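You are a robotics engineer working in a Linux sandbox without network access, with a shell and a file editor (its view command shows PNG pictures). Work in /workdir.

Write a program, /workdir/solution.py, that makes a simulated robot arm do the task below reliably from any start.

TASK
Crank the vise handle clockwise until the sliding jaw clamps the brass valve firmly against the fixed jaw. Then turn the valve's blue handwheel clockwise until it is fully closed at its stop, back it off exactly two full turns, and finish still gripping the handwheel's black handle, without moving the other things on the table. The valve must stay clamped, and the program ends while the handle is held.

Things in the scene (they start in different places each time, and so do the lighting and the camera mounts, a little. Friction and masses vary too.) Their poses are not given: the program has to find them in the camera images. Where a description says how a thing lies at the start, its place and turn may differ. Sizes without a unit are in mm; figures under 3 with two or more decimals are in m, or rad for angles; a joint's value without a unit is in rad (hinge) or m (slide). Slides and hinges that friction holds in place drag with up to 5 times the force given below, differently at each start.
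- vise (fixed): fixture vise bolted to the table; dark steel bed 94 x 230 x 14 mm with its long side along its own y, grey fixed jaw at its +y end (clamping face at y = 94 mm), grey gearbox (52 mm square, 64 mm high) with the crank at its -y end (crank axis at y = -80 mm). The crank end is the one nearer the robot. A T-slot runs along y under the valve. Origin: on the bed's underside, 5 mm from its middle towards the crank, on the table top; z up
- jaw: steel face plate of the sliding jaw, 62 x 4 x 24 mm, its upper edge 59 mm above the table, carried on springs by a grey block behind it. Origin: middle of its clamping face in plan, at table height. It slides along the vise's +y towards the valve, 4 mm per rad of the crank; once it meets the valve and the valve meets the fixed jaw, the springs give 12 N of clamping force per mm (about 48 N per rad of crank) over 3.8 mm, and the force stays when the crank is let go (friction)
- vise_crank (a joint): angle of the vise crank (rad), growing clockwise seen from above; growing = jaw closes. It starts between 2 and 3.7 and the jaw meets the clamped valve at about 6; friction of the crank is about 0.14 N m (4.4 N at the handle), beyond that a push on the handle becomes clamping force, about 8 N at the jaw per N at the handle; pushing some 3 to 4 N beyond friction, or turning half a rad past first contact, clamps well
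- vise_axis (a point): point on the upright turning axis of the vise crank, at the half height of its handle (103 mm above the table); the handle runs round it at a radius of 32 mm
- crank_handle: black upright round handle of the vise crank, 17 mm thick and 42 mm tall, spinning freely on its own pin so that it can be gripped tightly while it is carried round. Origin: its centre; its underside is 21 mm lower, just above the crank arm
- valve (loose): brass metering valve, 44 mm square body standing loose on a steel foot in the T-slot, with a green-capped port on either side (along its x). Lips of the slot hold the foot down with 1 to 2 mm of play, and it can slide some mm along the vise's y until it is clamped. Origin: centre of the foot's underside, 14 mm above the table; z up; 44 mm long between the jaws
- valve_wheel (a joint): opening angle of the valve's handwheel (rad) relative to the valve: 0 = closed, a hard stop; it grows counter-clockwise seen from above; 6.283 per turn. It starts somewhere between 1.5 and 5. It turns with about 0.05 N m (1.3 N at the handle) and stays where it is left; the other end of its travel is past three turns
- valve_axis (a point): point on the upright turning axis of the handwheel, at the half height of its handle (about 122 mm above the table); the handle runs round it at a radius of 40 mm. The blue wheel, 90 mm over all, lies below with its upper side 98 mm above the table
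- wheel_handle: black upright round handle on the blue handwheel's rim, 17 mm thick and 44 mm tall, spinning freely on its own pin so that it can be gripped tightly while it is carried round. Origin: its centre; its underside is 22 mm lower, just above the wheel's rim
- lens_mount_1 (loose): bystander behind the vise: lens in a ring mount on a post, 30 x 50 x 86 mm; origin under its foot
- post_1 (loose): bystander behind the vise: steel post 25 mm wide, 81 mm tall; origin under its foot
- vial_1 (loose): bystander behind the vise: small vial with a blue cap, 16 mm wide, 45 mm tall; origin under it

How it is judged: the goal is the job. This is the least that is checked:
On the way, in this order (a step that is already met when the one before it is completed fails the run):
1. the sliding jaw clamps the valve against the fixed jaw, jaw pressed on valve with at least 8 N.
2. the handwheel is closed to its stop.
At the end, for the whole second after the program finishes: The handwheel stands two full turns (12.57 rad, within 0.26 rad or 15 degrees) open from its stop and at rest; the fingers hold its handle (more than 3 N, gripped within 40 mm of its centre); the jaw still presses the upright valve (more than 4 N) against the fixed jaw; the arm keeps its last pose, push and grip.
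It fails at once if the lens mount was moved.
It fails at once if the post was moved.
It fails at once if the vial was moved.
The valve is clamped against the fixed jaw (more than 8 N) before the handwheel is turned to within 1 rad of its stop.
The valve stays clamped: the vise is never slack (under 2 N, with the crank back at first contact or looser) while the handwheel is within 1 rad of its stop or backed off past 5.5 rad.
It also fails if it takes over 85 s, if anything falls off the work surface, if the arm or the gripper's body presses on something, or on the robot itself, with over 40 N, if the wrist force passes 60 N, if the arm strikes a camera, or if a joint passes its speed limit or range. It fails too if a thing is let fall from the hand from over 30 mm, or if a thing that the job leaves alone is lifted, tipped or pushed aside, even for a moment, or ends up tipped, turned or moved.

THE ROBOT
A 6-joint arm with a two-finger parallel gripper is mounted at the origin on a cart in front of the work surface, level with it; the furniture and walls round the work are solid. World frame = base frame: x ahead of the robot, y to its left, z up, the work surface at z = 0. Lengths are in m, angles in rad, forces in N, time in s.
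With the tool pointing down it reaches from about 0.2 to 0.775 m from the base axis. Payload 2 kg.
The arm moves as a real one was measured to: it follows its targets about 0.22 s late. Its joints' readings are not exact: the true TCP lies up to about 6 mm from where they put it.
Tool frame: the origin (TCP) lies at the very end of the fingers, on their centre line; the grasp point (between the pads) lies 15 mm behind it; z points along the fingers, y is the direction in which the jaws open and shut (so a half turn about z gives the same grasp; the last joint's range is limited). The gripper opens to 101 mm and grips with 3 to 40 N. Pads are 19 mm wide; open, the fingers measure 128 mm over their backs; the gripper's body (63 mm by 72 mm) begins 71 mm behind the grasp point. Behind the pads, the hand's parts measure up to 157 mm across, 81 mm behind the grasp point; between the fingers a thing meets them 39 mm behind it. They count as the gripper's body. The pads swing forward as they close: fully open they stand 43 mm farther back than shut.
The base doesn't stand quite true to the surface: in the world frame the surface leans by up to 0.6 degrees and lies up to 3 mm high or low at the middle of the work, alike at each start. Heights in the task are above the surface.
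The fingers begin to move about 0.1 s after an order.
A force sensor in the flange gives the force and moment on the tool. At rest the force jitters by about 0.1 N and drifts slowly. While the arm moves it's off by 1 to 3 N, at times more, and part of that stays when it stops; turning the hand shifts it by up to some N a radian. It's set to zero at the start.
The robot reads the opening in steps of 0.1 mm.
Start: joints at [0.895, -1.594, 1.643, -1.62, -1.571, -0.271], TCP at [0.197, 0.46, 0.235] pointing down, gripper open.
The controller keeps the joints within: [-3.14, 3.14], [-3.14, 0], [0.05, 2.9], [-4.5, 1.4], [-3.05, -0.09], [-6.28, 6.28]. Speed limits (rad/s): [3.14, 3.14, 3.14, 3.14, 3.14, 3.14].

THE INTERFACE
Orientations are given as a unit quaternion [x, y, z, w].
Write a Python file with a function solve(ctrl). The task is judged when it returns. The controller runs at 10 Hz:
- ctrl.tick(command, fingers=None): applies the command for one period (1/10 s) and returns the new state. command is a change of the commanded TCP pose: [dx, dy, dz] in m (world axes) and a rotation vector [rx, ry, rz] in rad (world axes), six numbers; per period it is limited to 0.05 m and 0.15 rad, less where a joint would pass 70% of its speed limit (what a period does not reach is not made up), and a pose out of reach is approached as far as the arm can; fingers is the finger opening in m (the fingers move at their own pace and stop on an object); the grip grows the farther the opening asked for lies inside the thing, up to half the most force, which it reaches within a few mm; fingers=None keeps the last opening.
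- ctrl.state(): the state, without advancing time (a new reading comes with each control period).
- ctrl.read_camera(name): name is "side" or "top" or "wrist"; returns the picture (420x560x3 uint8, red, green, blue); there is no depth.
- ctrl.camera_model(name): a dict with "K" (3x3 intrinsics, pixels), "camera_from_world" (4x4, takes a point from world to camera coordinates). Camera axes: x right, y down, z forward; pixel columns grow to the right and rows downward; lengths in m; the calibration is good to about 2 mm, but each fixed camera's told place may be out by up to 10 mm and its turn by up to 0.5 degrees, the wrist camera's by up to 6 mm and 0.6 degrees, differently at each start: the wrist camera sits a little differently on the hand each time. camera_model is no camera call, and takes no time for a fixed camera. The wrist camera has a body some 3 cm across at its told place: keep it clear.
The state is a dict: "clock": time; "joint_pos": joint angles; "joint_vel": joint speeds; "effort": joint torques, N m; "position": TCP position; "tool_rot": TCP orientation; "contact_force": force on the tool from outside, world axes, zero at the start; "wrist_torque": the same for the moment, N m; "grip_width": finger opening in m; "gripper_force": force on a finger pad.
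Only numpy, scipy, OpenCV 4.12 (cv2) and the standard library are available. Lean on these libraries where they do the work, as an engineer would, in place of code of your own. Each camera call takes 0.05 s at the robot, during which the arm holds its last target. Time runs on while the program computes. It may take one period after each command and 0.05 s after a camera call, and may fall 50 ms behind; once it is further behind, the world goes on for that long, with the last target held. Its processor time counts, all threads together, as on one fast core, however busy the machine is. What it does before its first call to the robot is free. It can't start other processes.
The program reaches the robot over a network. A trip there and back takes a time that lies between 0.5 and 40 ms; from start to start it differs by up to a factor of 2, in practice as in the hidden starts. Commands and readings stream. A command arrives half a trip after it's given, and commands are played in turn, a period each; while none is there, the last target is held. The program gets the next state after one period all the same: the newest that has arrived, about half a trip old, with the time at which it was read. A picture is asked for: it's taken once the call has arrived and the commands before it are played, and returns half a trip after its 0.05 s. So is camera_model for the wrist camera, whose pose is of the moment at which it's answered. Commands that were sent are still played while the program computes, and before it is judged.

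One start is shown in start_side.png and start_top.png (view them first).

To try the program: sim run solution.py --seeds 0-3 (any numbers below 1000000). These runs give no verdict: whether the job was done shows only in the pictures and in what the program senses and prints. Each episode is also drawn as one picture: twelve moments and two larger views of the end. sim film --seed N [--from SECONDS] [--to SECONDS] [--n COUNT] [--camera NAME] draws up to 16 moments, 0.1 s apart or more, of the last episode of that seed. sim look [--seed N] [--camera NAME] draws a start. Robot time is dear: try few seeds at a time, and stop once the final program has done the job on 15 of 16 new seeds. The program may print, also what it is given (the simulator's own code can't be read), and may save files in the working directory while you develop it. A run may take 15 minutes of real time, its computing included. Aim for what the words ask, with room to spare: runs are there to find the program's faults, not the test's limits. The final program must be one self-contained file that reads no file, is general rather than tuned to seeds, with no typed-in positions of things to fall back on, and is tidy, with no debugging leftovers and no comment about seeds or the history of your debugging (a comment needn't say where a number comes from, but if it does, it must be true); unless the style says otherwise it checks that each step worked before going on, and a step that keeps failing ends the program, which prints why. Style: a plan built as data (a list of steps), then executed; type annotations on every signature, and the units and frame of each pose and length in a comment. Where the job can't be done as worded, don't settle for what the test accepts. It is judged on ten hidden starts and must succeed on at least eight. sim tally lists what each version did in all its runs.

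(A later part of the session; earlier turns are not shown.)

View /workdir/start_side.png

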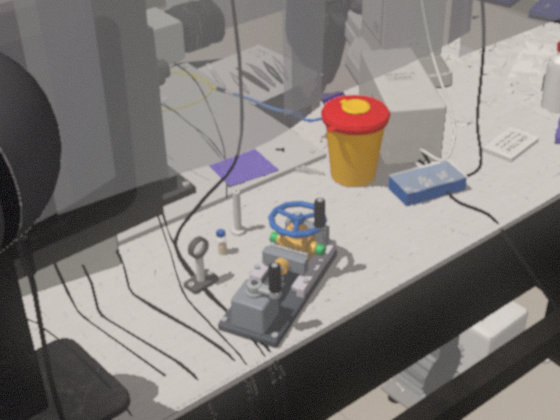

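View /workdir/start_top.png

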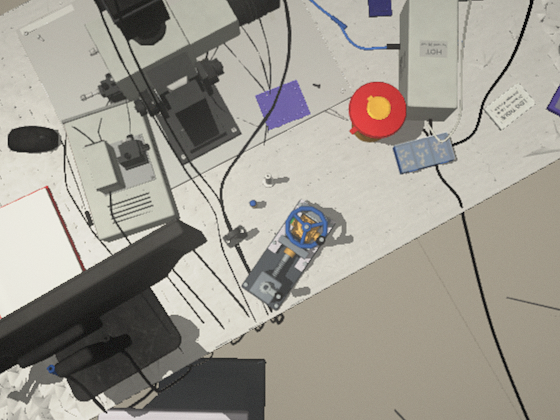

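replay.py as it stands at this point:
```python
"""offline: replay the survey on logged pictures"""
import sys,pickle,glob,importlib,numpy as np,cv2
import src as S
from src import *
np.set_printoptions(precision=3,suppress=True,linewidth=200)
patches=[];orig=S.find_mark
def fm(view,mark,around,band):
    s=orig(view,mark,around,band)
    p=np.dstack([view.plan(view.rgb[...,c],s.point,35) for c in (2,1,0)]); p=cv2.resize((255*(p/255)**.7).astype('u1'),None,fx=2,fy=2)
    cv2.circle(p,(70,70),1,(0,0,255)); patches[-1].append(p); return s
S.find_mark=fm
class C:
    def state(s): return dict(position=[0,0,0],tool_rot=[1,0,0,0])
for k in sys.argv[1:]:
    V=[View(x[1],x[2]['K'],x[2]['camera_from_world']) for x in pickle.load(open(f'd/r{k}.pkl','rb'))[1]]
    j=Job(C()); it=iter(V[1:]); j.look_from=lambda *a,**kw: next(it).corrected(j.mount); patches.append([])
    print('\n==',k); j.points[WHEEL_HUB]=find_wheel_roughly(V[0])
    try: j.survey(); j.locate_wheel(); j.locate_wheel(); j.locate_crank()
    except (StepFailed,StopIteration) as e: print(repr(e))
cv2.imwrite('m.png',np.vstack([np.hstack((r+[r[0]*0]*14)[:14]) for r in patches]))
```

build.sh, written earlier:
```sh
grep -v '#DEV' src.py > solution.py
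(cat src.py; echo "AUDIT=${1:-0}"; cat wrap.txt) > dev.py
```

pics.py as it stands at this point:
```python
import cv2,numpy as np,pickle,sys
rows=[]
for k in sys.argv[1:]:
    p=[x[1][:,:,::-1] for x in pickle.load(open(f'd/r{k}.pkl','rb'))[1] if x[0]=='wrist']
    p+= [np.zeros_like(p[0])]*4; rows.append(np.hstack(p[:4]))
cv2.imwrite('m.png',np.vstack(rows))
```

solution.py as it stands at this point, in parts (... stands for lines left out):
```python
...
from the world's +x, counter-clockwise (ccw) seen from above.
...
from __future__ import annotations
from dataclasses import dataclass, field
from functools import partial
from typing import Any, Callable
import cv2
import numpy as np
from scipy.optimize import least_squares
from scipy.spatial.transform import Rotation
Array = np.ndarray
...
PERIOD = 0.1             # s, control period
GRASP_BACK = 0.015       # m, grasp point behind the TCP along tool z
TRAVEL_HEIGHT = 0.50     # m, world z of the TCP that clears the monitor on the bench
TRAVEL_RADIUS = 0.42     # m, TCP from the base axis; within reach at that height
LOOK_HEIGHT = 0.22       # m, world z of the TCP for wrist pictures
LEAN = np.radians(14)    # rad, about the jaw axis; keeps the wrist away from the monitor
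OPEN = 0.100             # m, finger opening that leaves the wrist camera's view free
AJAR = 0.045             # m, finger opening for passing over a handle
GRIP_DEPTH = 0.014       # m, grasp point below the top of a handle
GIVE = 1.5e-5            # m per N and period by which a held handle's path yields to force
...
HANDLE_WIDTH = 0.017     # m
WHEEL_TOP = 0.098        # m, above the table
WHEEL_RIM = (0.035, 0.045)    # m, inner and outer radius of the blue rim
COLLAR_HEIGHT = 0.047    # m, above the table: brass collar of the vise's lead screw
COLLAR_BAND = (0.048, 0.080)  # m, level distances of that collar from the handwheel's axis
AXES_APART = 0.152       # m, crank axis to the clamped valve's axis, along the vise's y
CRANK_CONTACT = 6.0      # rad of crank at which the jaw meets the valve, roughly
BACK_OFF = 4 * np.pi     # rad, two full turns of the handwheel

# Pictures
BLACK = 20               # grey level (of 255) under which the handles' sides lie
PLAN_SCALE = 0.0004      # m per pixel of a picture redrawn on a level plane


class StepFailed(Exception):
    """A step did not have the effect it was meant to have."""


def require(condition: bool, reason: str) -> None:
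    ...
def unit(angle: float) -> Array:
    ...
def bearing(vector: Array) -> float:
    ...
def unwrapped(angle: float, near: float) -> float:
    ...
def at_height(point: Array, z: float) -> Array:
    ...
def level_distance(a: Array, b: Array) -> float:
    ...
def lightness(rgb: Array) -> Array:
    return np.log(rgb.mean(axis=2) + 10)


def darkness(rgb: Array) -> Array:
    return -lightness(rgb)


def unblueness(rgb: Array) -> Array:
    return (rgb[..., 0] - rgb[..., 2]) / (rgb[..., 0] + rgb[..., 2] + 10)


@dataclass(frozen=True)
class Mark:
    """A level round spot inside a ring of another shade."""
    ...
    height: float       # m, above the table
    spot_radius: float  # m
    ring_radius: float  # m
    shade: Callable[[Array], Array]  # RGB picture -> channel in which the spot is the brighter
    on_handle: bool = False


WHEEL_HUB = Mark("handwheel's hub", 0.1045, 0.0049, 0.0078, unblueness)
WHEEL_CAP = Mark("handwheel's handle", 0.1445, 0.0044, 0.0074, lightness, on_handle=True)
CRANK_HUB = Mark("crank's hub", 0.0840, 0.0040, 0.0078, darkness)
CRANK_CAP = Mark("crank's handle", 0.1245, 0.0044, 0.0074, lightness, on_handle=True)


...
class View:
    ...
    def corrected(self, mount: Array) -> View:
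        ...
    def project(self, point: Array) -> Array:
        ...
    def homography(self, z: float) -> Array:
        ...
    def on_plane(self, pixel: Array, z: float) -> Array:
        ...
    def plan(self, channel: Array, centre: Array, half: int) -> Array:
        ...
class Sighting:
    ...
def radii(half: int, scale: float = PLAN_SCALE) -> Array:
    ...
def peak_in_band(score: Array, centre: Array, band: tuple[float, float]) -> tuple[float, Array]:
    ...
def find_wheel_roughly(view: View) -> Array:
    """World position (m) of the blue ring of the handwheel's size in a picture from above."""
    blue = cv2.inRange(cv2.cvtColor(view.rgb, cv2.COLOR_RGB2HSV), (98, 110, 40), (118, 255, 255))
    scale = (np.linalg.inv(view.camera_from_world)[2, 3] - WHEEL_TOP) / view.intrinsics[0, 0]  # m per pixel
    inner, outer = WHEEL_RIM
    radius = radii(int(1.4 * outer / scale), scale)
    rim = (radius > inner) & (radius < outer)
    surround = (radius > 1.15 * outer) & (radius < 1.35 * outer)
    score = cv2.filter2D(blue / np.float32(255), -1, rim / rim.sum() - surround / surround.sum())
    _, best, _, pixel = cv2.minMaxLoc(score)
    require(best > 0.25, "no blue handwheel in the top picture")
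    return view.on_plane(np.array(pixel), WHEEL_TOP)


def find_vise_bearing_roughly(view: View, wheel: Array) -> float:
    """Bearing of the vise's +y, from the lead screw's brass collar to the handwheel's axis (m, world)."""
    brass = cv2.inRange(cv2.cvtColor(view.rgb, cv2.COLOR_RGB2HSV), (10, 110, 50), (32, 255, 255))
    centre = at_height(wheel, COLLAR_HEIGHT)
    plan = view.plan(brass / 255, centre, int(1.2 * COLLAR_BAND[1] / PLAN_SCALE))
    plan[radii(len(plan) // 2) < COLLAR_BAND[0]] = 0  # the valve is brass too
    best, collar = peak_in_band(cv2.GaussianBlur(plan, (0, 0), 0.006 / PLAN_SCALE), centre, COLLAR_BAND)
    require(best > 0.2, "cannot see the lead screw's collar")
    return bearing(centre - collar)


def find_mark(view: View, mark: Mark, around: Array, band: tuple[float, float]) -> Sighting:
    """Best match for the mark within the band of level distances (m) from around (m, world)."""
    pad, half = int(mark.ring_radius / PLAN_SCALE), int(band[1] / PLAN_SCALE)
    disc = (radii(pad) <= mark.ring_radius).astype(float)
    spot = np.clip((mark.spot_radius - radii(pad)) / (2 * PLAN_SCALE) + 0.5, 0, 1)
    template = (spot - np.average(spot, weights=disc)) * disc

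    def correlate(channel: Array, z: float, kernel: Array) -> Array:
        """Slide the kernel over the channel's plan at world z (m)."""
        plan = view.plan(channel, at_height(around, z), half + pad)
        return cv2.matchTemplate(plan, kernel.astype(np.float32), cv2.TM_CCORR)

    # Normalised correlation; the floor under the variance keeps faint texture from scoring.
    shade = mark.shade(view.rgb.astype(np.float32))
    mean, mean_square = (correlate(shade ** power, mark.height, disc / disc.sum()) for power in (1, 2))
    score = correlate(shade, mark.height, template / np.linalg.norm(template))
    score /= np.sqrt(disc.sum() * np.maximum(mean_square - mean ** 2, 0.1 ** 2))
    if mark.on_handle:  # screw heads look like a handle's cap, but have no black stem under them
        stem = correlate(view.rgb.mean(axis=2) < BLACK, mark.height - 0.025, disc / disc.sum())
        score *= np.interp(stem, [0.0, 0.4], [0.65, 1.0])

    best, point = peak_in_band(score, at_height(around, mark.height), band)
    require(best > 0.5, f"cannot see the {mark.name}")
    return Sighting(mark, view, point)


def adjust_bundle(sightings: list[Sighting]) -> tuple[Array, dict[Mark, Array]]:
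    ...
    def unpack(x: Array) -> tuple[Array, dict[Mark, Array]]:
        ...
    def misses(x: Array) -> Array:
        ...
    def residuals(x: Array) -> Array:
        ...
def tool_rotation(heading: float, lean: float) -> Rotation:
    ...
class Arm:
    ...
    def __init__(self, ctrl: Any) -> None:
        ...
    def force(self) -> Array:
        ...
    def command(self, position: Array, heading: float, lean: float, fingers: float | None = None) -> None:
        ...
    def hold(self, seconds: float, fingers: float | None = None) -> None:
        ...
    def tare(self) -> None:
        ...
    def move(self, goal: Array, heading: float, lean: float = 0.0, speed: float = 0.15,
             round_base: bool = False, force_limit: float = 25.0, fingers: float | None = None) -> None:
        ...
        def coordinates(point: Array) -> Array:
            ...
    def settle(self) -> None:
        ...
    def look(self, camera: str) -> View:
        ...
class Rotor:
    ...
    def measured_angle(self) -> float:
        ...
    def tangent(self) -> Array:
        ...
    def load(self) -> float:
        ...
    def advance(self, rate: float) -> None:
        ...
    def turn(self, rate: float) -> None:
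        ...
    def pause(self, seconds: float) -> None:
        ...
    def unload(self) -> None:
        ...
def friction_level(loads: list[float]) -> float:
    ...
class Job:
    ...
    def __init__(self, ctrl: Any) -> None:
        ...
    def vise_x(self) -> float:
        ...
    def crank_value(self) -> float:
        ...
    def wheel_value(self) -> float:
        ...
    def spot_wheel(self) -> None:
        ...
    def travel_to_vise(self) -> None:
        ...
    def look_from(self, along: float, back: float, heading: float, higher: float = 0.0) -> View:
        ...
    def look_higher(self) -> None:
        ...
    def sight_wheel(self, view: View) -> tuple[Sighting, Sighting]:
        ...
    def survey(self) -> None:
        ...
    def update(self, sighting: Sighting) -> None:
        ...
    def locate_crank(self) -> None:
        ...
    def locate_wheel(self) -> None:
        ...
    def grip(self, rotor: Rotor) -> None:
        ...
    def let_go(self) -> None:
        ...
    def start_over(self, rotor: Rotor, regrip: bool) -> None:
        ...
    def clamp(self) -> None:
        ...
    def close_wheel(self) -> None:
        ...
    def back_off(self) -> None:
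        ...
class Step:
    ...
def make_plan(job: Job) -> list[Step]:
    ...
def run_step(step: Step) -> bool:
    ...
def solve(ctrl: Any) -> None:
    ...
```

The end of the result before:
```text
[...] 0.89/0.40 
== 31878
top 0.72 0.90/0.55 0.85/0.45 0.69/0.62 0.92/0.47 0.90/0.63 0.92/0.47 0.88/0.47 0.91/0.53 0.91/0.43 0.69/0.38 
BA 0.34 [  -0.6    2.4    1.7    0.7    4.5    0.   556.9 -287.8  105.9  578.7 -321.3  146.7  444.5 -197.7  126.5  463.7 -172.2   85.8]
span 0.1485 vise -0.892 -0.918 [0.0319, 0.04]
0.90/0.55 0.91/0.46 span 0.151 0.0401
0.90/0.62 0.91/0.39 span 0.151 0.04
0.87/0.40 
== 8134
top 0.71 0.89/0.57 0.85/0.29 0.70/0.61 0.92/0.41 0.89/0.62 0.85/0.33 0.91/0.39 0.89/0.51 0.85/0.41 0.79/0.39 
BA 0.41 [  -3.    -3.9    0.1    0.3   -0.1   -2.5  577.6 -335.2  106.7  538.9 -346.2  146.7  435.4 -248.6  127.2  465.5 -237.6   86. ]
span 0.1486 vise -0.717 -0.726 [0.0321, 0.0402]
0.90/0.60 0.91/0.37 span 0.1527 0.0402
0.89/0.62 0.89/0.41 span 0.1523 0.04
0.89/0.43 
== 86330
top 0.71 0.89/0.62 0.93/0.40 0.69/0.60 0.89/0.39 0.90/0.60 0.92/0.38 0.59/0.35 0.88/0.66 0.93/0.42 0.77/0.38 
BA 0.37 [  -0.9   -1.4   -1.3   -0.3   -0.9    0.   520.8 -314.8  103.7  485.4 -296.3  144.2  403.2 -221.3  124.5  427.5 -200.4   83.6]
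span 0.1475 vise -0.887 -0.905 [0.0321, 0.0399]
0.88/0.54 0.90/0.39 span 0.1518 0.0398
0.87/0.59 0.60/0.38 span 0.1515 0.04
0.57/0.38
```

```bash
cd /workdir; python3 - <<'E'
s=open('src.py').read()
a=s.index("        grey = view.rgb.mean"); b=s.index("        stem = correlate")
s=s[:a]+s[b:]
s=s.replace("plan(black, mark","plan(view.rgb.mean(axis=2) < BLACK, mark").replace("[0.65, 1.0]","[0.75, 1.0]")
s=s.replace("PLAN_SCALE = 0","BLACK = 33               # grey level (of 255) under which the handles' sides lie\nPLAN_SCALE = 0")
open('src.py','w').write(s)
E
python3 replay.py 1685 31878 8134 86330; sh build.sh 1; sim run dev.py --seeds 6-9
```

```text

== 1685
top 0.68 0.87/0.57 0.93/0.48 0.71/0.63 0.72/0.41 0.89/0.57 0.92/0.46 0.92/0.46 0.89/0.51 0.70/0.49 0.55/0.44 
BA 0.41 [  -4.    -3.5   -0.3   -3.8    2.    -1.6  591.5 -331.7  106.2  628.6 -346.5  147.2  459.9 -281.1  126.9  469.6 -250.4   86.4]
span 0.1465 vise -0.588 -0.594 [0.0321, 0.04]
0.89/0.63 0.80/0.41 span 0.1507 0.04
0.88/0.52 0.74/0.45 span 0.1503 0.04
0.89/0.46 
== 31878
top 0.72 0.90/0.55 0.85/0.52 0.69/0.62 0.92/0.61 0.90/0.63 0.92/0.54 0.88/0.52 0.91/0.53 0.91/0.50 0.69/0.38 
BA 0.34 [  -0.6    2.4    1.7    0.7    4.5    0.   556.9 -287.8  105.9  578.7 -321.3  146.7  444.5 -197.7  126.5  463.7 -172.2   85.8]
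span 0.1485 vise -0.892 -0.918 [0.0319, 0.04]
0.90/0.55 0.91/0.53 span 0.151 0.0401
0.90/0.62 0.91/0.47 span 0.151 0.04
0.87/0.42 
== 8134
top 0.71 0.89/0.57 0.85/0.45 0.70/0.61 0.92/0.46 0.89/0.62 0.89/0.38 0.91/0.39 0.89/0.51 0.85/0.49 0.79/0.39 
BA 0.61 [  -2.2   -4.3   -0.9    0.5    0.2   -2.3  577.6 -335.3  106.5  538.9 -346.1  146.7  435.3 -248.5  127.1  465.5 -237.5   85.9]
span 0.1488 vise -0.717 -0.726 [0.0321, 0.0402]
0.90/0.61 0.92/0.43 span 0.1529 0.0402
0.89/0.62 0.89/0.44 span 0.1525 0.0399
0.89/0.48 
== 86330
top 0.71 0.89/0.62 0.93/0.44 0.69/0.60 0.89/0.52 0.90/0.60 0.92/0.44 0.88/0.45 0.88/0.66 0.93/0.49 0.77/0.39 
BA 0.47 [  -1.8   -1.7   -1.3   -0.2   -1.1    0.1  520.8 -314.8  103.5  485.4 -296.3  144.1  403.1 -221.1  124.3  427.8 -200.6   83.5]
span 0.1473 vise -0.887 -0.905 [0.0321, 0.0399]
0.88/0.55 0.90/0.47 span 0.1515 0.0398
0.88/0.59 0.92/0.44 span 0.1512 0.04
0.68/0.44 seed 6: ran (64.22 s, 0.23 s of it while the program computed)
  peaks (forces smoothed over 0.04 s; joint_speed as a share of its limit): {'wrist_N': 16.08, 'joint_speed': 0.44}
  printed:
    top 0.56 0.89/0.56 0.93/0.47 0.68/0.58 0.93/0.57 0.90/0.67 0.93/0.54 0.90/0.45 0.90/0.55 0.93/0.52 0.79/0.55 
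    BA 0.4 [  -1.5   -2.3   -0.2    1.8    1.2   -2.6  563.9 -317.   107.   524.5 -309.2  147.7  462.6 -242.5  127.4  458.6 -210.8   86.8]
    span 0.1496 vise -0.789 -0.803 [0.032, 0.0402]
    grip 0.016048 19.6 [ 3.5 -3.   1.3] q 2.22
    crank friction 5.1 load 8.2 q 6.63 rest q 6.67 load -0.3
    0.90/0.60 0.94/0.53 span 0.1525 0.0405
    grip 0.016048 17.9 [ 0.7 -0.8  1.1] q 2.17
    wheel friction 5.3 load 15.0 q -0.038 rest q -0.008 load -1.2
    end err -0.014 force [-0.4  0.1  1.1] grip 18.5 move share 0.29
    Done: crank at 6.67 rad, handwheel 1.998 turns open from its stop, handle held with 19 N.
    T 58.3083
    0.90/0.61 0.93/0.53 span 0.1521 0.0406
    0.91/0.40 AUDIT wheel -0.032 crank 6.63
    log 50365
seed 7: ran (66.74 s, 0.36 s of it while the program computed)
  peaks (forces smoothed over 0.04 s; joint_speed as a share of its limit): {'wrist_N': 14.94, 'joint_speed': 0.43}
  printed:
    top 0.71 0.89/0.61 0.92/0.48 0.69/0.60 0.92/0.56 0.90/0.70 0.93/0.45 0.86/0.44 0.91/0.48 0.93/0.54 0.77/0.59 
    BA 0.27 [  -2.5    0.3    0.1   -1.8    1.    -2.3  580.4 -304.4  106.7  567.4 -342.4  147.   480.9 -225.   127.3  479.8 -193.    86.6]
    span 0.1501 vise -0.836 -0.851 [0.032, 0.0402]
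    grip 0.016184 19.4 [ 1.1 -0.5  0.8] q 2.27
    crank friction 4.8 load 7.8 q 6.58 rest q 6.63 load -0.5
    0.90/0.63 0.93/0.46 span 0.1519 0.0404
    grip 0.016048 18.0 [ 0.2 -0.7  0.9] q 3.65
    wheel friction 3.9 load 13.9 q -0.046 rest q -0.015 load -0.8
    end err -0.011 force [-0.3 -0.3  1.2] grip 18.3 move share 0.23
    Done: crank at 6.63 rad, handwheel 1.998 turns open from its stop, handle held with 18 N.
    T 60.675
    0.90/0.60 0.90/0.50 span 0.1519 0.0399
    0.84/0.45 AUDIT wheel -0.027 crank 6.604
    log 81780
seed 8: ran (65.71 s, 0.33 s of it while the program computed)
  peaks (forces smoothed over 0.04 s; joint_speed as a share of its limit): {'wrist_N': 15.37, 'joint_speed': 0.43}
  printed:
    top 0.65 0.89/0.50 0.93/0.65 0.71/0.63 0.92/0.57 0.90/0.62 0.94/0.47 0.88/0.45 0.90/0.52 0.93/0.62 0.79/0.43 
    BA 0.41 [  -0.2    1.7    1.8   -2.     2.1   -1.9  602.5 -377.8  106.9  569.  -399.8  147.4  492.2 -319.6  127.2  485.  -288.4   86.6]
    span 0.1477 vise -0.65 -0.672 [0.032, 0.0401]
    grip 0.016048 19.5 [ 1.7 -0.6  0.9] q 2.26
    crank friction 5.1 load 8.3 q 6.61 rest q 6.65 load -0.2
    0.90/0.71 0.94/0.49 span 0.1519 0.0403
    grip 0.016048 17.8 [ 1.5 -1.   1. ] q 2.81
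    wheel friction 4.6 load 14.6 q -0.039 rest q -0.005 load -1.4
    end err -0.015 force [-0.4  0.   1.1] grip 18.4 move share 0.36
    Done: crank at 6.65 rad, handwheel 1.998 turns open from its stop, handle held with 18 N.
    T 59.6
    0.89/0.57 0.91/0.45 span 0.1515 0.0401
    0.90/0.41 AUDIT wheel -0.04 crank 6.635
    log 92041
seed 9: ran (67.71 s, 0.33 s of it while the program computed)
  peaks (forces smoothed over 0.04 s; joint_speed as a share of its limit): {'wrist_N': 16.67, 'joint_speed': 0.44}
  printed:
    top 0.70 0.88/0.57 0.68/0.56 0.68/0.59 0.90/0.60 0.88/0.57 0.69/0.55 0.92/0.36 0.89/0.63 0.70/0.50 0.77/0.52 
    BA 0.28 [   2.7    1.9    0.4    2.     0.4   -3.   567.5 -293.4  106.9  604.2 -309.4  147.8  424.5 -224.2  127.5  448.5 -203.    86.8]
    span 0.1495 vise -0.65 -0.659 [0.0321, 0.04]
    grip 0.016184 19.1 [-0.5  0.2  1.3] q 3.33
    crank friction 5.0 load 8.2 q 6.63 rest q 6.68 load -0.2
    0.88/0.69 0.68/0.46 span 0.1515 0.0398
    grip 0.016048 18.1 [-0.1 -0.2  0.8] q 4.95
    wheel friction 3.9 load 15.8 q -0.037 rest q -0.008 load -1.2
    end err -0.005 force [ 0.  -0.5  0.4] grip 18.4 move share 0.32
    Done: crank at 6.68 rad, handwheel 1.999 turns open from its stop, handle held with 18 N.
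    T 61.6
    0.88/0.59 0.68/0.48 span 0.1511 0.04
    0.66/0.39 AUDIT wheel -0.027 crank 6.659
    log 84426
seed 6 drawn, picture: /workdir/pics/film_15_6.png
seed 7 drawn, picture: /workdir/pics/film_15_7.png
seed 8 drawn, picture: /workdir/pics/film_15_8.png
seed 9 drawn, picture: /workdir/pics/film_15_9.png
4 run
```

```bash
cd /workdir; python3 - <<'E'
import pickle,numpy as np,cv2
from src import *
for k in (84426,92041,81780,50365,1685,86330,8134):
    V=[View(x[1],x[2]['K'],x[2]['camera_from_world']) for x in pickle.load(open(f'd/r{k}.pkl','rb'))[1]]
    w=find_wheel_roughly(V[0]); h=find_mark(V[1],WHEEL_HUB,w,(0,.045)); c=find_mark(V[1],WHEEL_CAP,h.point,(.035,.045))
    print(k,V[1].plan(V[1].rgb.mean(2),c.point-[0,0,.03],5).mean())
E
for s in $(seq 100 139); do sim look --seed $s --camera top; done | sed 's/picture: //' > looks.txt; python3 - <<'E'
import cv2,numpy as np
from src import *
T=np.array([[-0.0002,-1.,-0.0081,-0.213],[-0.9948,0.001,-0.1017,0.5863],[0.1017,0.008,-0.9948,1.3569],[0,0,0,1]]);K=np.array([[651,0,279],[0,651,207],[0,0,1.]])
ims=[]
for s,f in zip(range(100,140),open('/workdir/looks.txt').read().split()):
    im=cv2.imread(f); v=View(im[:,:,::-1].copy(),K,T); p=v.project(find_wheel_roughly(v)); cv2.circle(im,p.astype(int),3,(0,0,255),-1)
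    im=im[130:330,160:380].copy(); cv2.putText(im,str(s),(170,190),0,.6,(0,0,255),2); ims.append(im)
cv2.imwrite('/workdir/m.png',np.vstack([np.hstack(ims[i:i+8]) for i in range(0,40,8)]))
E
```

View /workdir/m.png

View /workdir/pics/film_15_9.png

```text
top 0.70 0.88/0.57 0.68/0.56 84426 36.770267
top 0.65 0.89/0.50 0.93/0.65 92041 6.125274
top 0.71 0.89/0.61 0.92/0.48 81780 3.7830038
top 0.56 0.89/0.56 0.93/0.47 50365 7.5393534
top 0.68 0.87/0.57 0.93/0.48 1685 21.16661
top 0.71 0.89/0.62 0.93/0.44 86330 14.255898
top 0.71 0.89/0.57 0.85/0.45 8134 17.463972
top 0.36 top 0.56 top 0.62 top 0.67 top 0.70 top 0.65 top 0.70 top 0.65 top 0.68 top 0.74 top 0.66 top 0.73 top 0.67 top 0.57 top 0.66 top 0.69 top 0.60 top 0.64 top 0.64 top 0.64 top 0.65 top 0.57 top 0.22 
Traceback (most recent call last):
  File "<stdin>", line 6, in <module>
  File "/workdir/src.py", line 185, in find_wheel_roughly
    require(best > 0.25, "no blue handwheel in the top picture")
    ~~~~~~~^^^^^^^^^^^^^^^^^^^^^^^^^^^^^^^^^^^^^^^^^^^^^^^^^^^^^
  File "/workdir/src.py", line 58, in require
    raise StepFailed(reason)
src.StepFailed: no blue handwheel in the top picture
```

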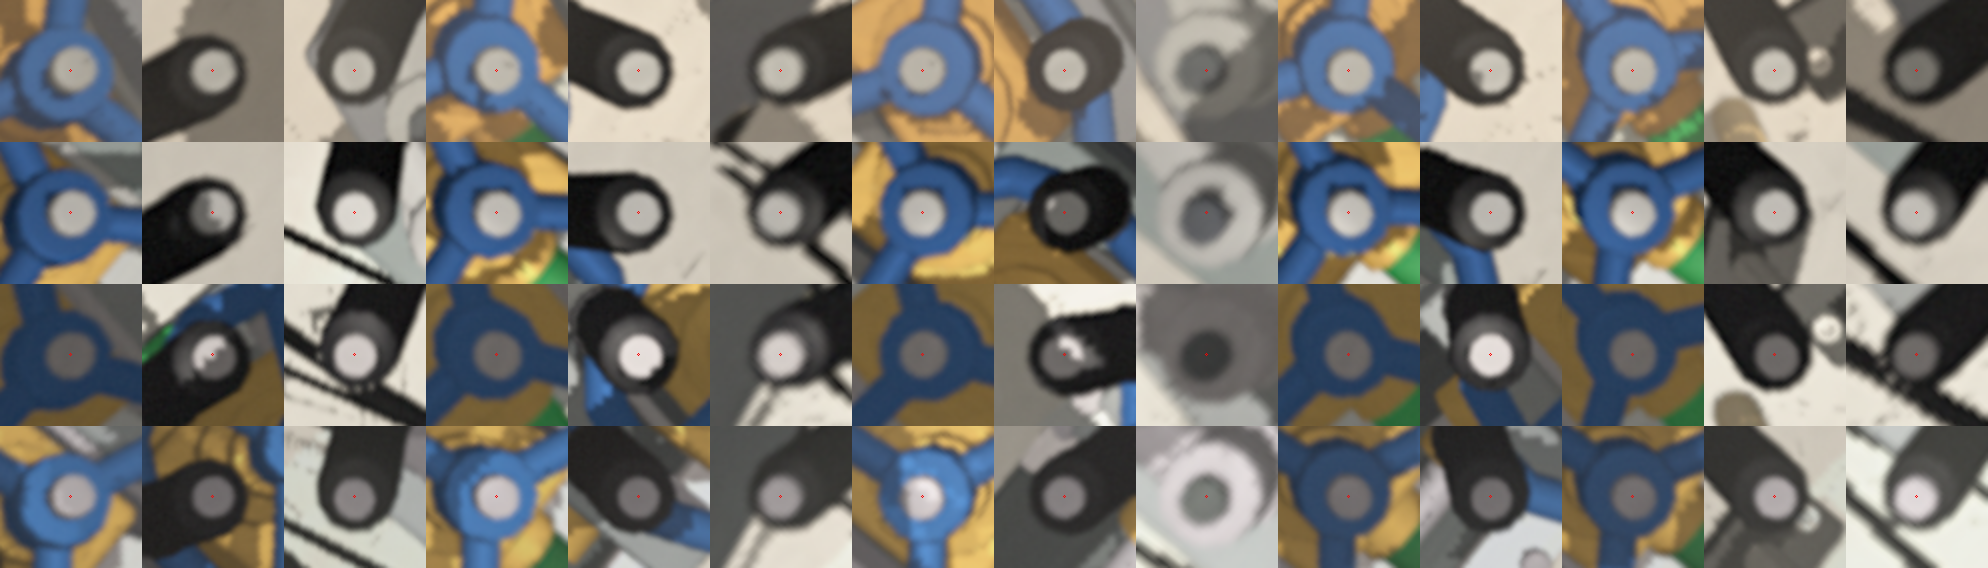

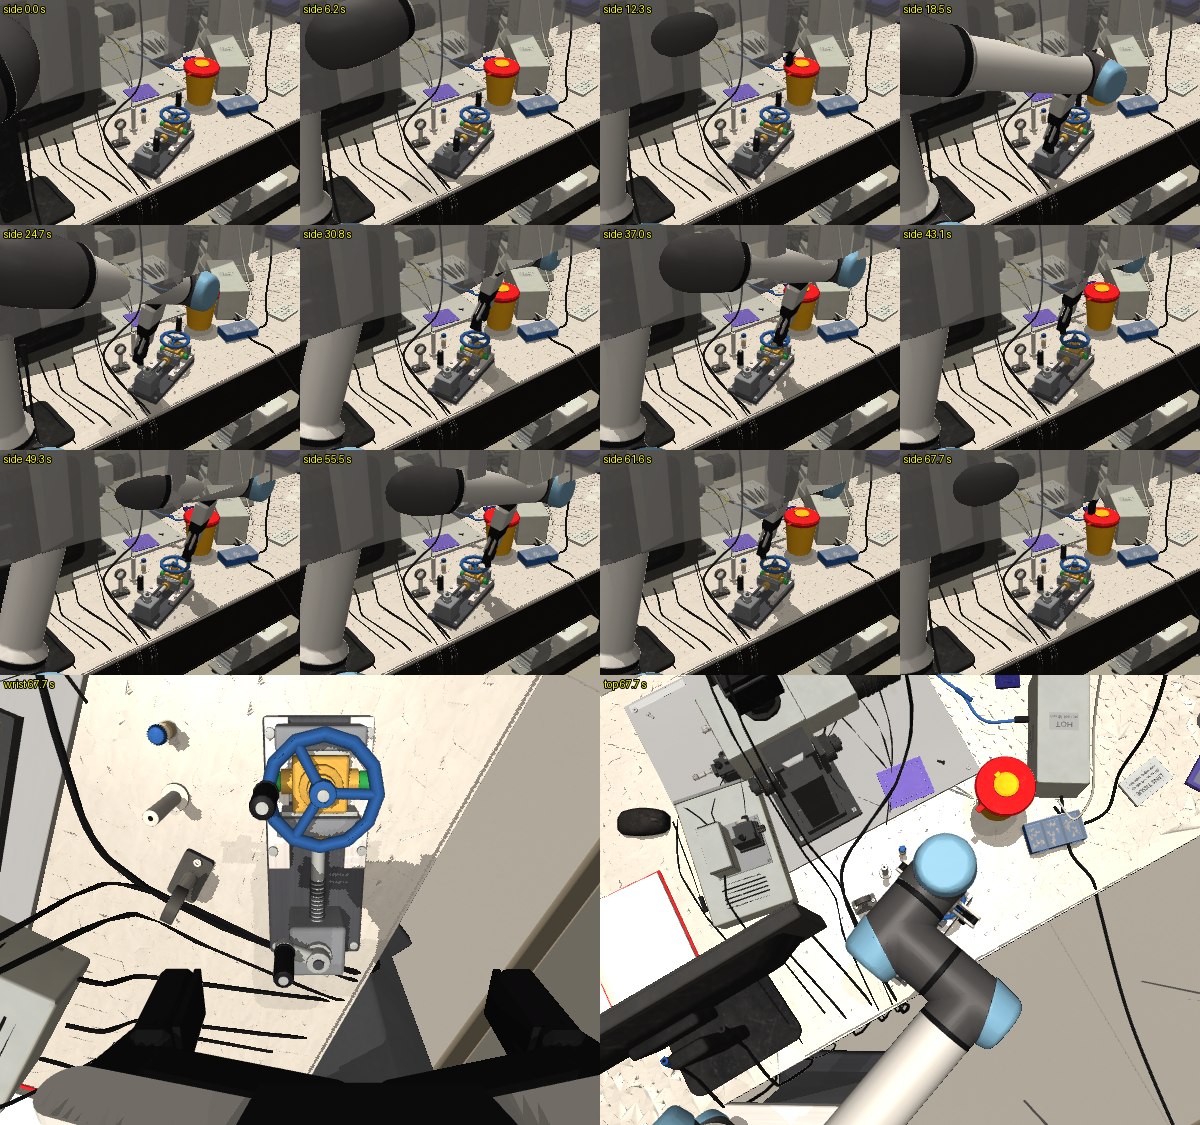

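```bash
cd /workdir; python3 - <<'E'
import cv2,numpy as np
ims=[]
for s,f in zip(range(100,140),open('/workdir/looks.txt').read().split()):
    im=cv2.imread(f)[130:330,160:380].copy(); cv2.putText(im,str(s),(170,190),0,.6,(0,0,255),2); ims.append(im)
cv2.imwrite('/workdir/m.png',np.vstack([np.hstack(ims[i:i+8]) for i in range(0,40,8)]))
E
```

View /workdir/m.png

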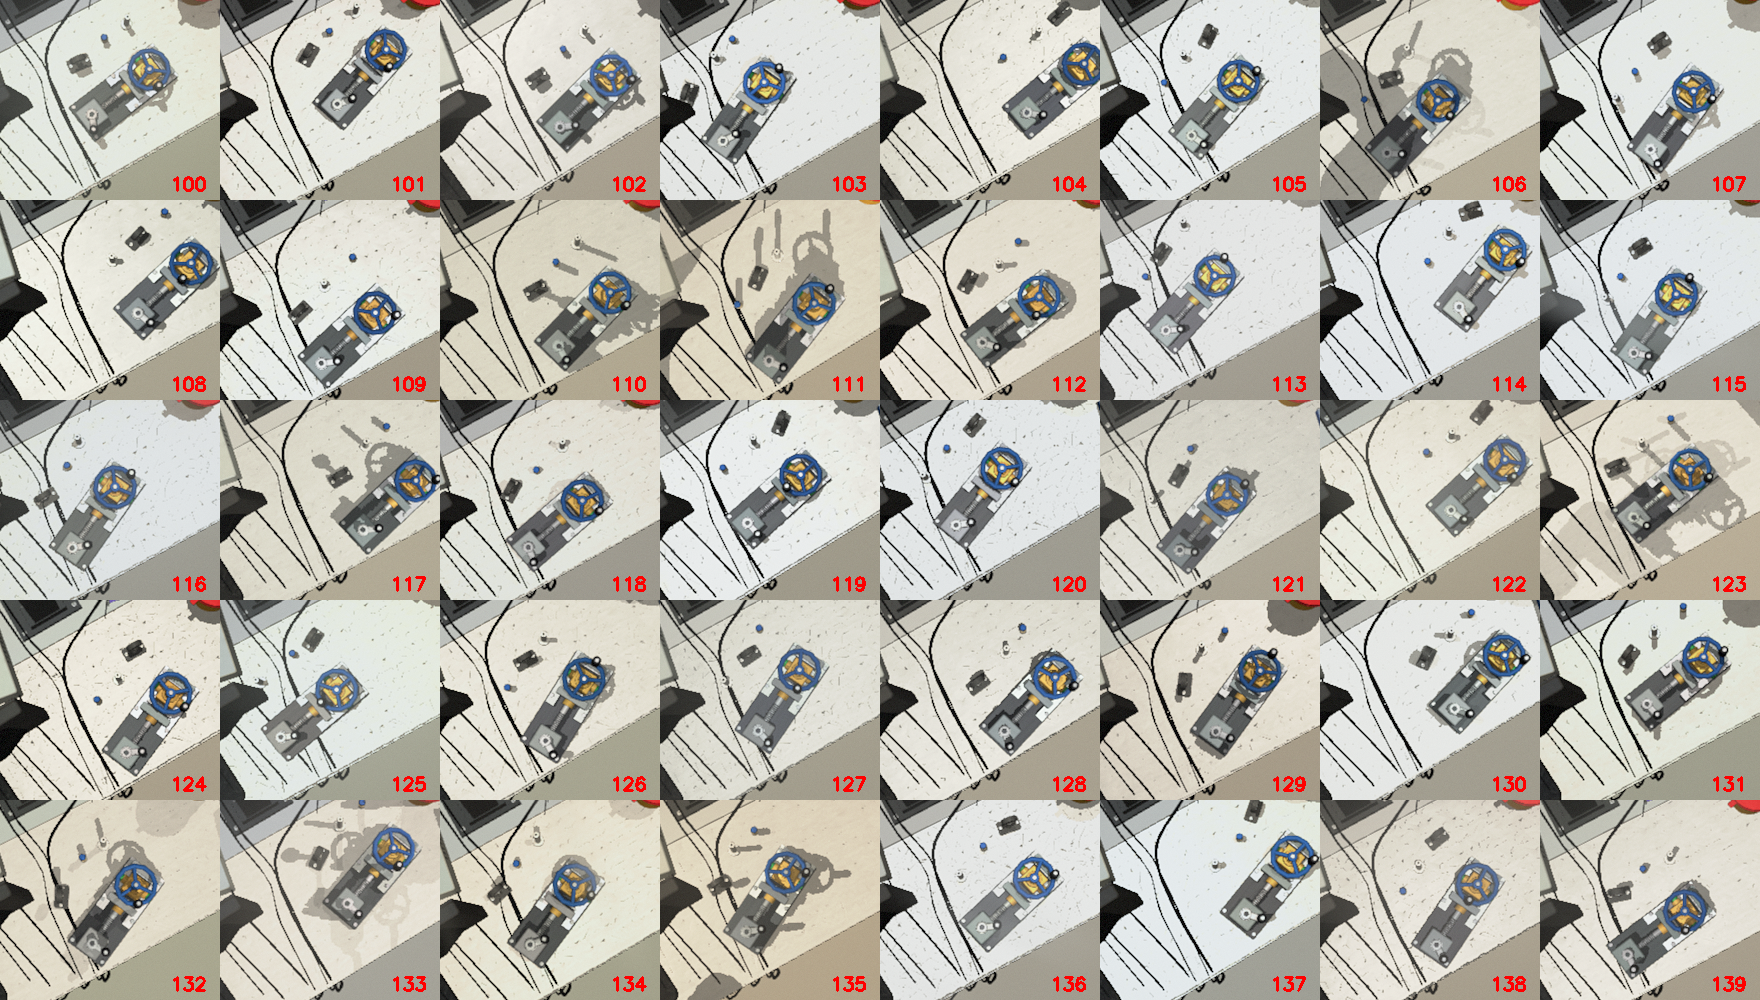

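```bash
cd /workdir; python3 - <<'E'
s=open('src.py').read()
s=s.replace('''def unblueness(rgb: Array) -> Array:
''','''def warmth(rgb: Array) -> Array:
    """Positive on brass, negative on blue, whether lit or in shadow."""
''').replace("unblueness","warmth")
a=s.index("    blue = cv2.inRange"); b=s.index("    scale = (np.linalg")
s=s[:a]+s[b:]
a=s.index("    surround = (radius"); b=s.index("    return view.on_plane(np.array(pixel), WHEEL_TOP)")
s=s[:a]+'''    inside, outside = radius < 0.85 * inner, (radius > 1.15 * outer) & (radius < 1.35 * outer)
    shade = warmth(view.rgb.astype(np.float32))
    score = np.minimum(*(cv2.filter2D(shade, -1, zone / zone.sum() - rim / rim.sum()) for zone in (inside, outside)))
    _, best, _, pixel = cv2.minMaxLoc(score)
    _m = np.ones(score.shape,'u1'); cv2.circle(_m, pixel, 20, 0, -1) #DEV
    print(f"top {best:.2f}/{cv2.minMaxLoc(score, _m)[1]:.2f}", end=" ") #DEV
    require(best > 0.09, "no blue handwheel in the top picture")
'''+s[b:]
s=s.replace('''    brass = cv2.inRange(cv2.cvtColor(view.rgb, cv2.COLOR_RGB2HSV), (10, 110, 50), (32, 255, 255))
''','''    shade = warmth(view.rgb.astype(np.float32))
    brass = np.maximum(shade - np.median(shade), 0)
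''').replace("brass / 255","brass").replace('best > 0.2, "cannot see the lead','best > 0.06, "cannot see the lead')
s=s.replace("cv2.circle(_m, pixel, 15, 0, -1)","cv2.circle(_m, pixel, 50 if band == COLLAR_BAND else 15, 0, -1)")
open('src.py','w').write(s)
r=open('replay.py').read()
r=r.replace("V=[View(x[1],","V=[View(haze(x[1]),").replace("class C:","import os\nH=float(os.environ.get('H',0))\nhaze=lambda im:(im*(1-H)+H*np.array([235,225,205])).astype('u1')\nclass C:")
open('replay.py','w').write(r)
E
python3 - <<'E'
import cv2,numpy as np
from src import *
T=np.array([[-0.0002,-1.,-0.0081,-0.213],[-0.9948,0.001,-0.1017,0.5863],[0.1017,0.008,-0.9948,1.3569],[0,0,0,1]]);K=np.array([[651,0,279],[0,651,207],[0,0,1.]])
for s,f in zip(range(100,140),open('/workdir/looks.txt').read().split()):
    im=cv2.imread(f); print(s,find_wheel_roughly(View(im[:,:,::-1].copy(),K,T)).round(2)[:2],end=' | ' if s%4!=3 else '\n')
E
K="1685 31878 8134 86330 50365 81780 92041 84426"; python3 replay.py $K | grep -E '^top|Fail'; echo; H=0.2 python3 replay.py $K
```

```text
top 0.20/0.07 100 [ 0.59 -0.27] | top 0.29/0.10 101 [ 0.63 -0.31] | top 0.27/0.08 102 [ 0.58 -0.32] | top 0.34/0.08 103 [ 0.57 -0.18]
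top 0.36/0.10 104 [ 0.61 -0.38] | top 0.34/0.07 105 [ 0.57 -0.25] | top 0.37/0.11 106 [ 0.53 -0.21] | top 0.36/0.10 107 [ 0.55 -0.28]
top 0.38/0.12 108 [ 0.61 -0.36] | top 0.37/0.09 109 [ 0.51 -0.29] | top 0.36/0.09 110 [ 0.55 -0.31] | top 0.39/0.10 111 [ 0.53 -0.28]
top 0.37/0.09 112 [ 0.54 -0.29] | top 0.23/0.08 113 [ 0.58 -0.2 ] | top 0.33/0.11 114 [ 0.63 -0.35] | top 0.33/0.10 115 [ 0.54 -0.25]
top 0.23/0.06 116 [ 0.56 -0.2 ] | top 0.35/0.09 117 [ 0.57 -0.37] | top 0.36/0.09 118 [ 0.53 -0.26] | top 0.36/0.11 119 [ 0.58 -0.26]
top 0.32/0.11 120 [ 0.6  -0.22] | top 0.24/0.06 121 [ 0.54 -0.23] | top 0.20/0.08 122 [ 0.61 -0.35] | top 0.34/0.09 123 [ 0.59 -0.27]
top 0.34/0.11 124 [ 0.55 -0.32] | top 0.21/0.08 125 [ 0.55 -0.21] | top 0.39/0.08 126 [ 0.58 -0.26] | top 0.27/0.09 127 [ 0.59 -0.25]
top 0.37/0.10 128 [ 0.58 -0.33] | top 0.37/0.09 129 [ 0.59 -0.29] | top 0.32/0.10 130 [ 0.62 -0.34] | top 0.32/0.08 131 [ 0.62 -0.3 ]
top 0.37/0.09 132 [ 0.56 -0.25] | top 0.27/0.08 133 [ 0.64 -0.32] | top 0.27/0.09 134 [ 0.56 -0.25] | top 0.26/0.08 135 [ 0.59 -0.23]
top 0.25/0.10 136 [ 0.58 -0.28] | top 0.35/0.11 137 [ 0.62 -0.36] | top 0.20/0.07 138 [ 0.56 -0.29] | top 0.31/0.08 139 [ 0.51 -0.26]
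top 0.36/0.09 0.87/0.57 0.93/0.48 0.26/0.02 0.72/0.41 0.89/0.57 0.92/0.46 0.92/0.46 0.89/0.51 0.70/0.49 0.55/0.44 
top 0.39/0.10 0.90/0.55 0.85/0.52 0.30/0.03 0.92/0.62 0.90/0.63 0.92/0.54 0.87/0.52 0.91/0.53 0.91/0.50 0.69/0.40 
top 0.39/0.10 0.89/0.57 0.85/0.45 0.28/0.03 0.92/0.46 0.89/0.62 0.89/0.38 0.91/0.39 0.89/0.51 0.85/0.49 0.79/0.39 
top 0.35/0.12 0.89/0.62 0.93/0.44 0.31/0.03 0.89/0.52 0.89/0.60 0.92/0.44 0.88/0.45 0.88/0.66 0.93/0.49 0.77/0.39 
top 0.21/0.07 0.89/0.56 0.93/0.46 0.32/0.03 0.93/0.58 0.90/0.67 0.93/0.54 0.90/0.45 0.90/0.55 0.93/0.52 0.79/0.50 
top 0.34/0.11 0.89/0.61 0.92/0.48 0.30/0.03 0.92/0.56 0.90/0.70 0.93/0.45 0.86/0.44 0.91/0.48 0.93/0.54 0.77/0.59 
top 0.32/0.12 0.89/0.50 0.93/0.65 0.33/0.07 0.92/0.57 0.90/0.62 0.94/0.47 0.88/0.45 0.90/0.52 0.93/0.62 0.79/0.37 
top 0.35/0.11 0.88/0.57 0.68/0.56 0.26/0.02 0.90/0.60 0.88/0.57 0.69/0.56 0.92/0.36 0.89/0.63 0.70/0.50 0.77/0.52 


== 1685
top 0.23/0.06 0.83/0.57 0.68/0.47 0.17/0.01 0.68/0.38 0.85/0.56 0.68/0.45 0.68/0.40 0.85/0.50 0.68/0.47 0.52/0.42 
BA 0.4 [  -3.5   -3.5   -0.1   -3.8    2.    -2.   591.4 -331.7  106.5  628.5 -346.4  147.6  459.9 -281.   127.1  469.7 -250.4   86.7]
span 0.1463 vise -0.589 -0.594 [0.0322, 0.04]
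0.85/0.59 0.66/0.40 span 0.1508 0.0395
0.86/0.50 0.68/0.43 span 0.1504 0.0397
0.65/0.44 
== 31878
top 0.23/0.06 0.86/0.53 0.61/0.51 0.20/0.02 0.69/0.46 0.86/0.67 0.68/0.53 0.65/0.46 0.86/0.58 0.66/0.49 0.66/0.32 
BA 0.27 [  -1.     2.1    0.6    1.     4.3   -0.1  557.  -287.9  105.9  578.8 -321.4  146.7  444.6 -197.5  126.5  463.8 -172.    85.8]
span 0.1487 vise -0.894 -0.927 [0.0319, 0.04]
0.85/0.59 0.68/0.52 span 0.1512 0.0401
0.85/0.56 0.68/0.44 span 0.1513 0.04
0.65/0.41 
== 8134
top 0.24/0.07 0.82/0.54 0.61/0.31 0.14/0.01 0.68/0.42 0.83/0.58 0.67/0.36 0.68/0.34 0.83/0.52 0.61/0.45 0.71/0.37 
BA 0.43 [  -2.8   -3.1   -1.     0.2   -0.    -2.4  577.7 -335.3  106.6  539.  -345.9  146.7  435.4 -248.4  127.1  465.6 -237.4   85.9]
span 0.1488 vise -0.718 -0.726 [0.0321, 0.0401]
0.83/0.58 0.69/0.42 span 0.1529 0.0402
0.83/0.57 0.64/0.36 span 0.1525 0.0399
0.65/0.44 
== 86330
top 0.23/0.08 0.85/0.61 0.67/0.36 0.20/0.02 0.64/0.39 0.86/0.58 0.66/0.41 0.65/0.40 0.83/0.64 0.67/0.48 0.74/0.38 
BA 0.39 [  -1.4   -1.8   -0.5   -0.1   -0.9    0.6  520.7 -314.7  103.2  485.4 -296.3  143.7  402.9 -221.   124.   427.6 -200.5   83.1]
span 0.1473 vise -0.887 -0.915 [0.0321, 0.0398]
0.81/0.53 0.65/0.42 span 0.1519 0.0401
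0.81/0.55 0.68/0.41 span 0.1516 0.0403
0.65/0.43 
== 50365
top 0.14/0.04 0.84/0.52 0.68/0.40 0.17/0.02 0.68/0.42 0.86/0.65 0.68/0.47 0.66/0.41 0.87/0.57 0.69/0.50 0.75/0.52 
BA 0.4 [  -1.5   -2.3   -0.2    1.8    1.2   -2.6  563.9 -316.9  107.   524.5 -309.1  147.7  462.6 -242.5  127.4  458.5 -210.8   86.8]
span 0.1496 vise -0.789 -0.803 [0.032, 0.0402]
0.86/0.57 0.69/0.39 span 0.1528 0.0406
0.86/0.59 0.69/0.41 span 0.1521 0.0406
0.67/0.39 
== 81780
top 0.21/0.07 0.81/0.60 0.68/0.40 0.17/0.02 0.65/0.40 0.87/0.66 0.69/0.40 0.62/0.43 0.88/0.47 0.69/0.45 0.71/0.56 
BA 0.31 [  -2.    -0.1   -0.8   -1.7    1.1   -2.3  580.3 -304.3  106.7  567.3 -342.4  147.1  481.  -224.9  127.4  479.8 -192.8   86.6]
span 0.1501 vise -0.837 -0.855 [0.032, 0.0402]
0.82/0.64 0.68/0.39 span 0.1521 0.0404
0.81/0.56 0.65/0.47 span 0.1516 0.0399
0.61/0.43 
== 92041
top 0.19/0.07 0.84/0.52 0.68/0.49 0.20/0.05 0.67/0.43 0.85/0.61 0.69/0.34 0.65/0.42 0.85/0.51 0.68/0.57 0.76/0.37 
BA 0.38 [  -1.7    1.4    1.7   -1.9    1.7   -2.   602.5 -377.8  106.7  569.  -399.8  147.3  492.4 -319.7  127.1  485.  -288.6   86.5]
span 0.1476 vise -0.649 -0.663 [0.032, 0.0401]
0.85/0.70 0.69/0.38 span 0.1515 0.04
0.85/0.54 0.68/0.40 span 0.1514 0.0401
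0.67/0.42 
== 84426
top 0.22/0.07 0.84/0.57 0.66/0.54 0.15/0.01 0.66/0.44 0.84/0.56 0.68/0.54 0.68/0.30 0.86/0.63 0.69/0.49 0.73/0.49 
BA 0.38 [   2.2    0.9    0.5    2.2    0.2   -2.5  567.7 -293.5  106.2  604.4 -309.4  147.5  423.9 -224.   127.   448.2 -203.1   86.3]
span 0.1499 vise -0.648 -0.672 [0.032, 0.04]
0.84/0.68 0.67/0.44 span 0.1515 0.0402
0.84/0.55 0.66/0.46 span 0.1514 0.0402
0.64/0.37
```

```bash
cd /workdir; sh build.sh 1; sim run dev.py --seeds 103,125 | cut -c1-200; sh build.sh 0; cp dev.py inj.py; cat >> inj.py <<'E'

_adv=Rotor.advance; _seen=set()
def _a(self,rate):
    _adv(self,rate); j=self.arm.ctrl.job
    if self is j.crank and j.crank_value>5.0 and 1 not in _seen: _seen.add(1); raise StepFailed("injected")
    if self is j.wheel and j.wheel_value>8.0 and 2 not in _seen: _seen.add(2); raise StepFailed("injected")
Rotor.advance=_a
E
sim run inj.py --seeds 122 | cut -c1-200
```

```text
seed 103: ran (68.3 s, 0.23 s of it while the program computed)
  peaks (forces smoothed over 0.04 s; joint_speed as a share of its limit): {'wrist_N': 13.98, 'joint_speed': 0.44}
  printed:
    top 0.36/0.08 0.86/0.51 0.63/0.45 0.28/0.03 0.84/0.47 0.87/0.51 0.66/0.39 0.67/0.47 0.86/0.56 0.68/0.51 0.73/0.40 
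    BA 0.34 [  -3.2    2.7    1.     1.9    2.5   -1.1  572.2 -206.9  105.9  597.7 -237.8  146.7  467.6 -150.5  127.   453.7 -121.7   85.9]
    span 0.146 vise -0.624 -0.637 [0.032, 0.04]
    grip 0.016184 19.6 [ 0.8 -0.6  0.9] q 2.07
    crank friction 5.1 load 8.3 q 6.66 rest q 6.70 load -0.1
    0.89/0.60 0.67/0.39 span 0.1516 0.0401
    grip 0.016048 18.3 [ 1.3 -0.7  1.1] q 4.46
    wheel friction 4.3 load 13.5 q -0.031 rest q -0.005 load -1.3
    end err -0.009 force [-0.  -0.2  0.8] grip 18.6 move share 0.24
    Done: crank at 6.70 rad, handwheel 1.999 turns open from its stop, handle held with 19 N.
    T 62.2917
    0.89/0.55 0.69/0.43 span 0.1517 0.0398
    0.68/0.44 AUDIT wheel -0.024 crank 6.692
    log 71508
seed 125: ran (63.13 s, 0.25 s of it while the program computed)
  peaks (forces smoothed over 0.04 s; joint_speed as a share of its limit): {'wrist_N': 14.53, 'joint_speed': 0.44}
  printed:
    top 0.23/0.09 0.89/0.53 0.91/0.49 0.30/0.03 0.92/0.56 0.90/0.70 0.92/0.43 0.90/0.45 0.91/0.47 0.91/0.44 0.78/0.47 
    BA 0.46 [  -2.6   -0.2    1.1    1.4    0.2   -1.8  528.1 -206.2  105.8  501.4 -176.5  146.4  434.4 -124.3  126.5  430.6  -92.5   85.6]
    span 0.1498 vise -0.862 -0.873 [0.032, 0.04]
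    grip 0.016184 19.8 [ 3.  -2.   0.9] q 2.15
    crank friction 4.8 load 7.9 q 6.57 rest q 6.62 load -0.4
    0.90/0.62 0.90/0.54 span 0.1521 0.0402
    grip 0.016048 18.1 [ 0.2 -1.   1.2] q 1.59
    wheel friction 2.2 load 13.5 q -0.027 rest q -0.001 load -1.1
    end err -0.003 force [-0.1 -0.1  0.3] grip 18.3 move share 0.22
    Done: crank at 6.62 rad, handwheel 2.000 turns open from its stop, handle held with 18 N.
    T 57.1167
    0.90/0.62 0.92/0.53 span 0.1518 0.04
    0.89/0.39 AUDIT wheel -0.015 crank 6.584
    log 96675
seed 103 drawn, picture: /workdir/pics/film_17_103.png
seed 125 drawn, picture: /workdir/pics/film_17_125.png
2 run
seed 122: ran (75.89 s, 0.22 s of it while the program computed)
  peaks (forces smoothed over 0.04 s; joint_speed as a share of its limit): {'wrist_N': 14.71, 'joint_speed': 0.43}
  printed:
    top 0.20/0.08 0.89/0.50 0.93/0.51 0.29/0.03 0.91/0.59 0.90/0.61 0.94/0.46 0.68/0.31 0.90/0.61 0.92/0.50 0.75/0.42 
    BA 0.32 [   1.2   -1.9   -0.     1.2    1.9    0.6  589.9 -373.3  104.3  551.6 -384.8  145.1  471.9 -286.   124.7  493.  -261.9   84.2]
    span 0.1477 vise -0.855 -0.873 [0.032, 0.0399]
    grip 0.016184 19.6 [ 1.1 -1.4  0.9] q 2.99
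    Attempt 1 of 2 to clamp the valve failed: injected.
    0.86/0.38 grip 0.016184 19.6 [ 0.1 -0.3  1.1] q 5.05
    crank friction 5.3 load 8.4 q 6.69 rest q 6.73 load -0.4
    0.90/0.71 0.94/0.44 span 0.1516 0.0401
    grip 0.016184 17.9 [ 0.3 -0.7  1.3] q 2.72
    wheel friction 2.3 load 14.4 q -0.019 rest q 0.007 load -1.3
    Attempt 1 of 2 to back off two turns failed: injected.
    0.90/0.56 0.90/0.41 span 0.1516 0.0401
    grip 0.016184 18.0 [-0.2 -0.4  1.2] q 8.1
    end err -0.002 force [-0.  -0.4  0.4] grip 18.0 move share 0.23
    Done: crank at 6.73 rad, handwheel 2.000 turns open from its stop, handle held with 18 N.
    T 74.5917
    log 85943
seed 122 drawn, picture: /workdir/pics/film_18_122.png
1 run
```

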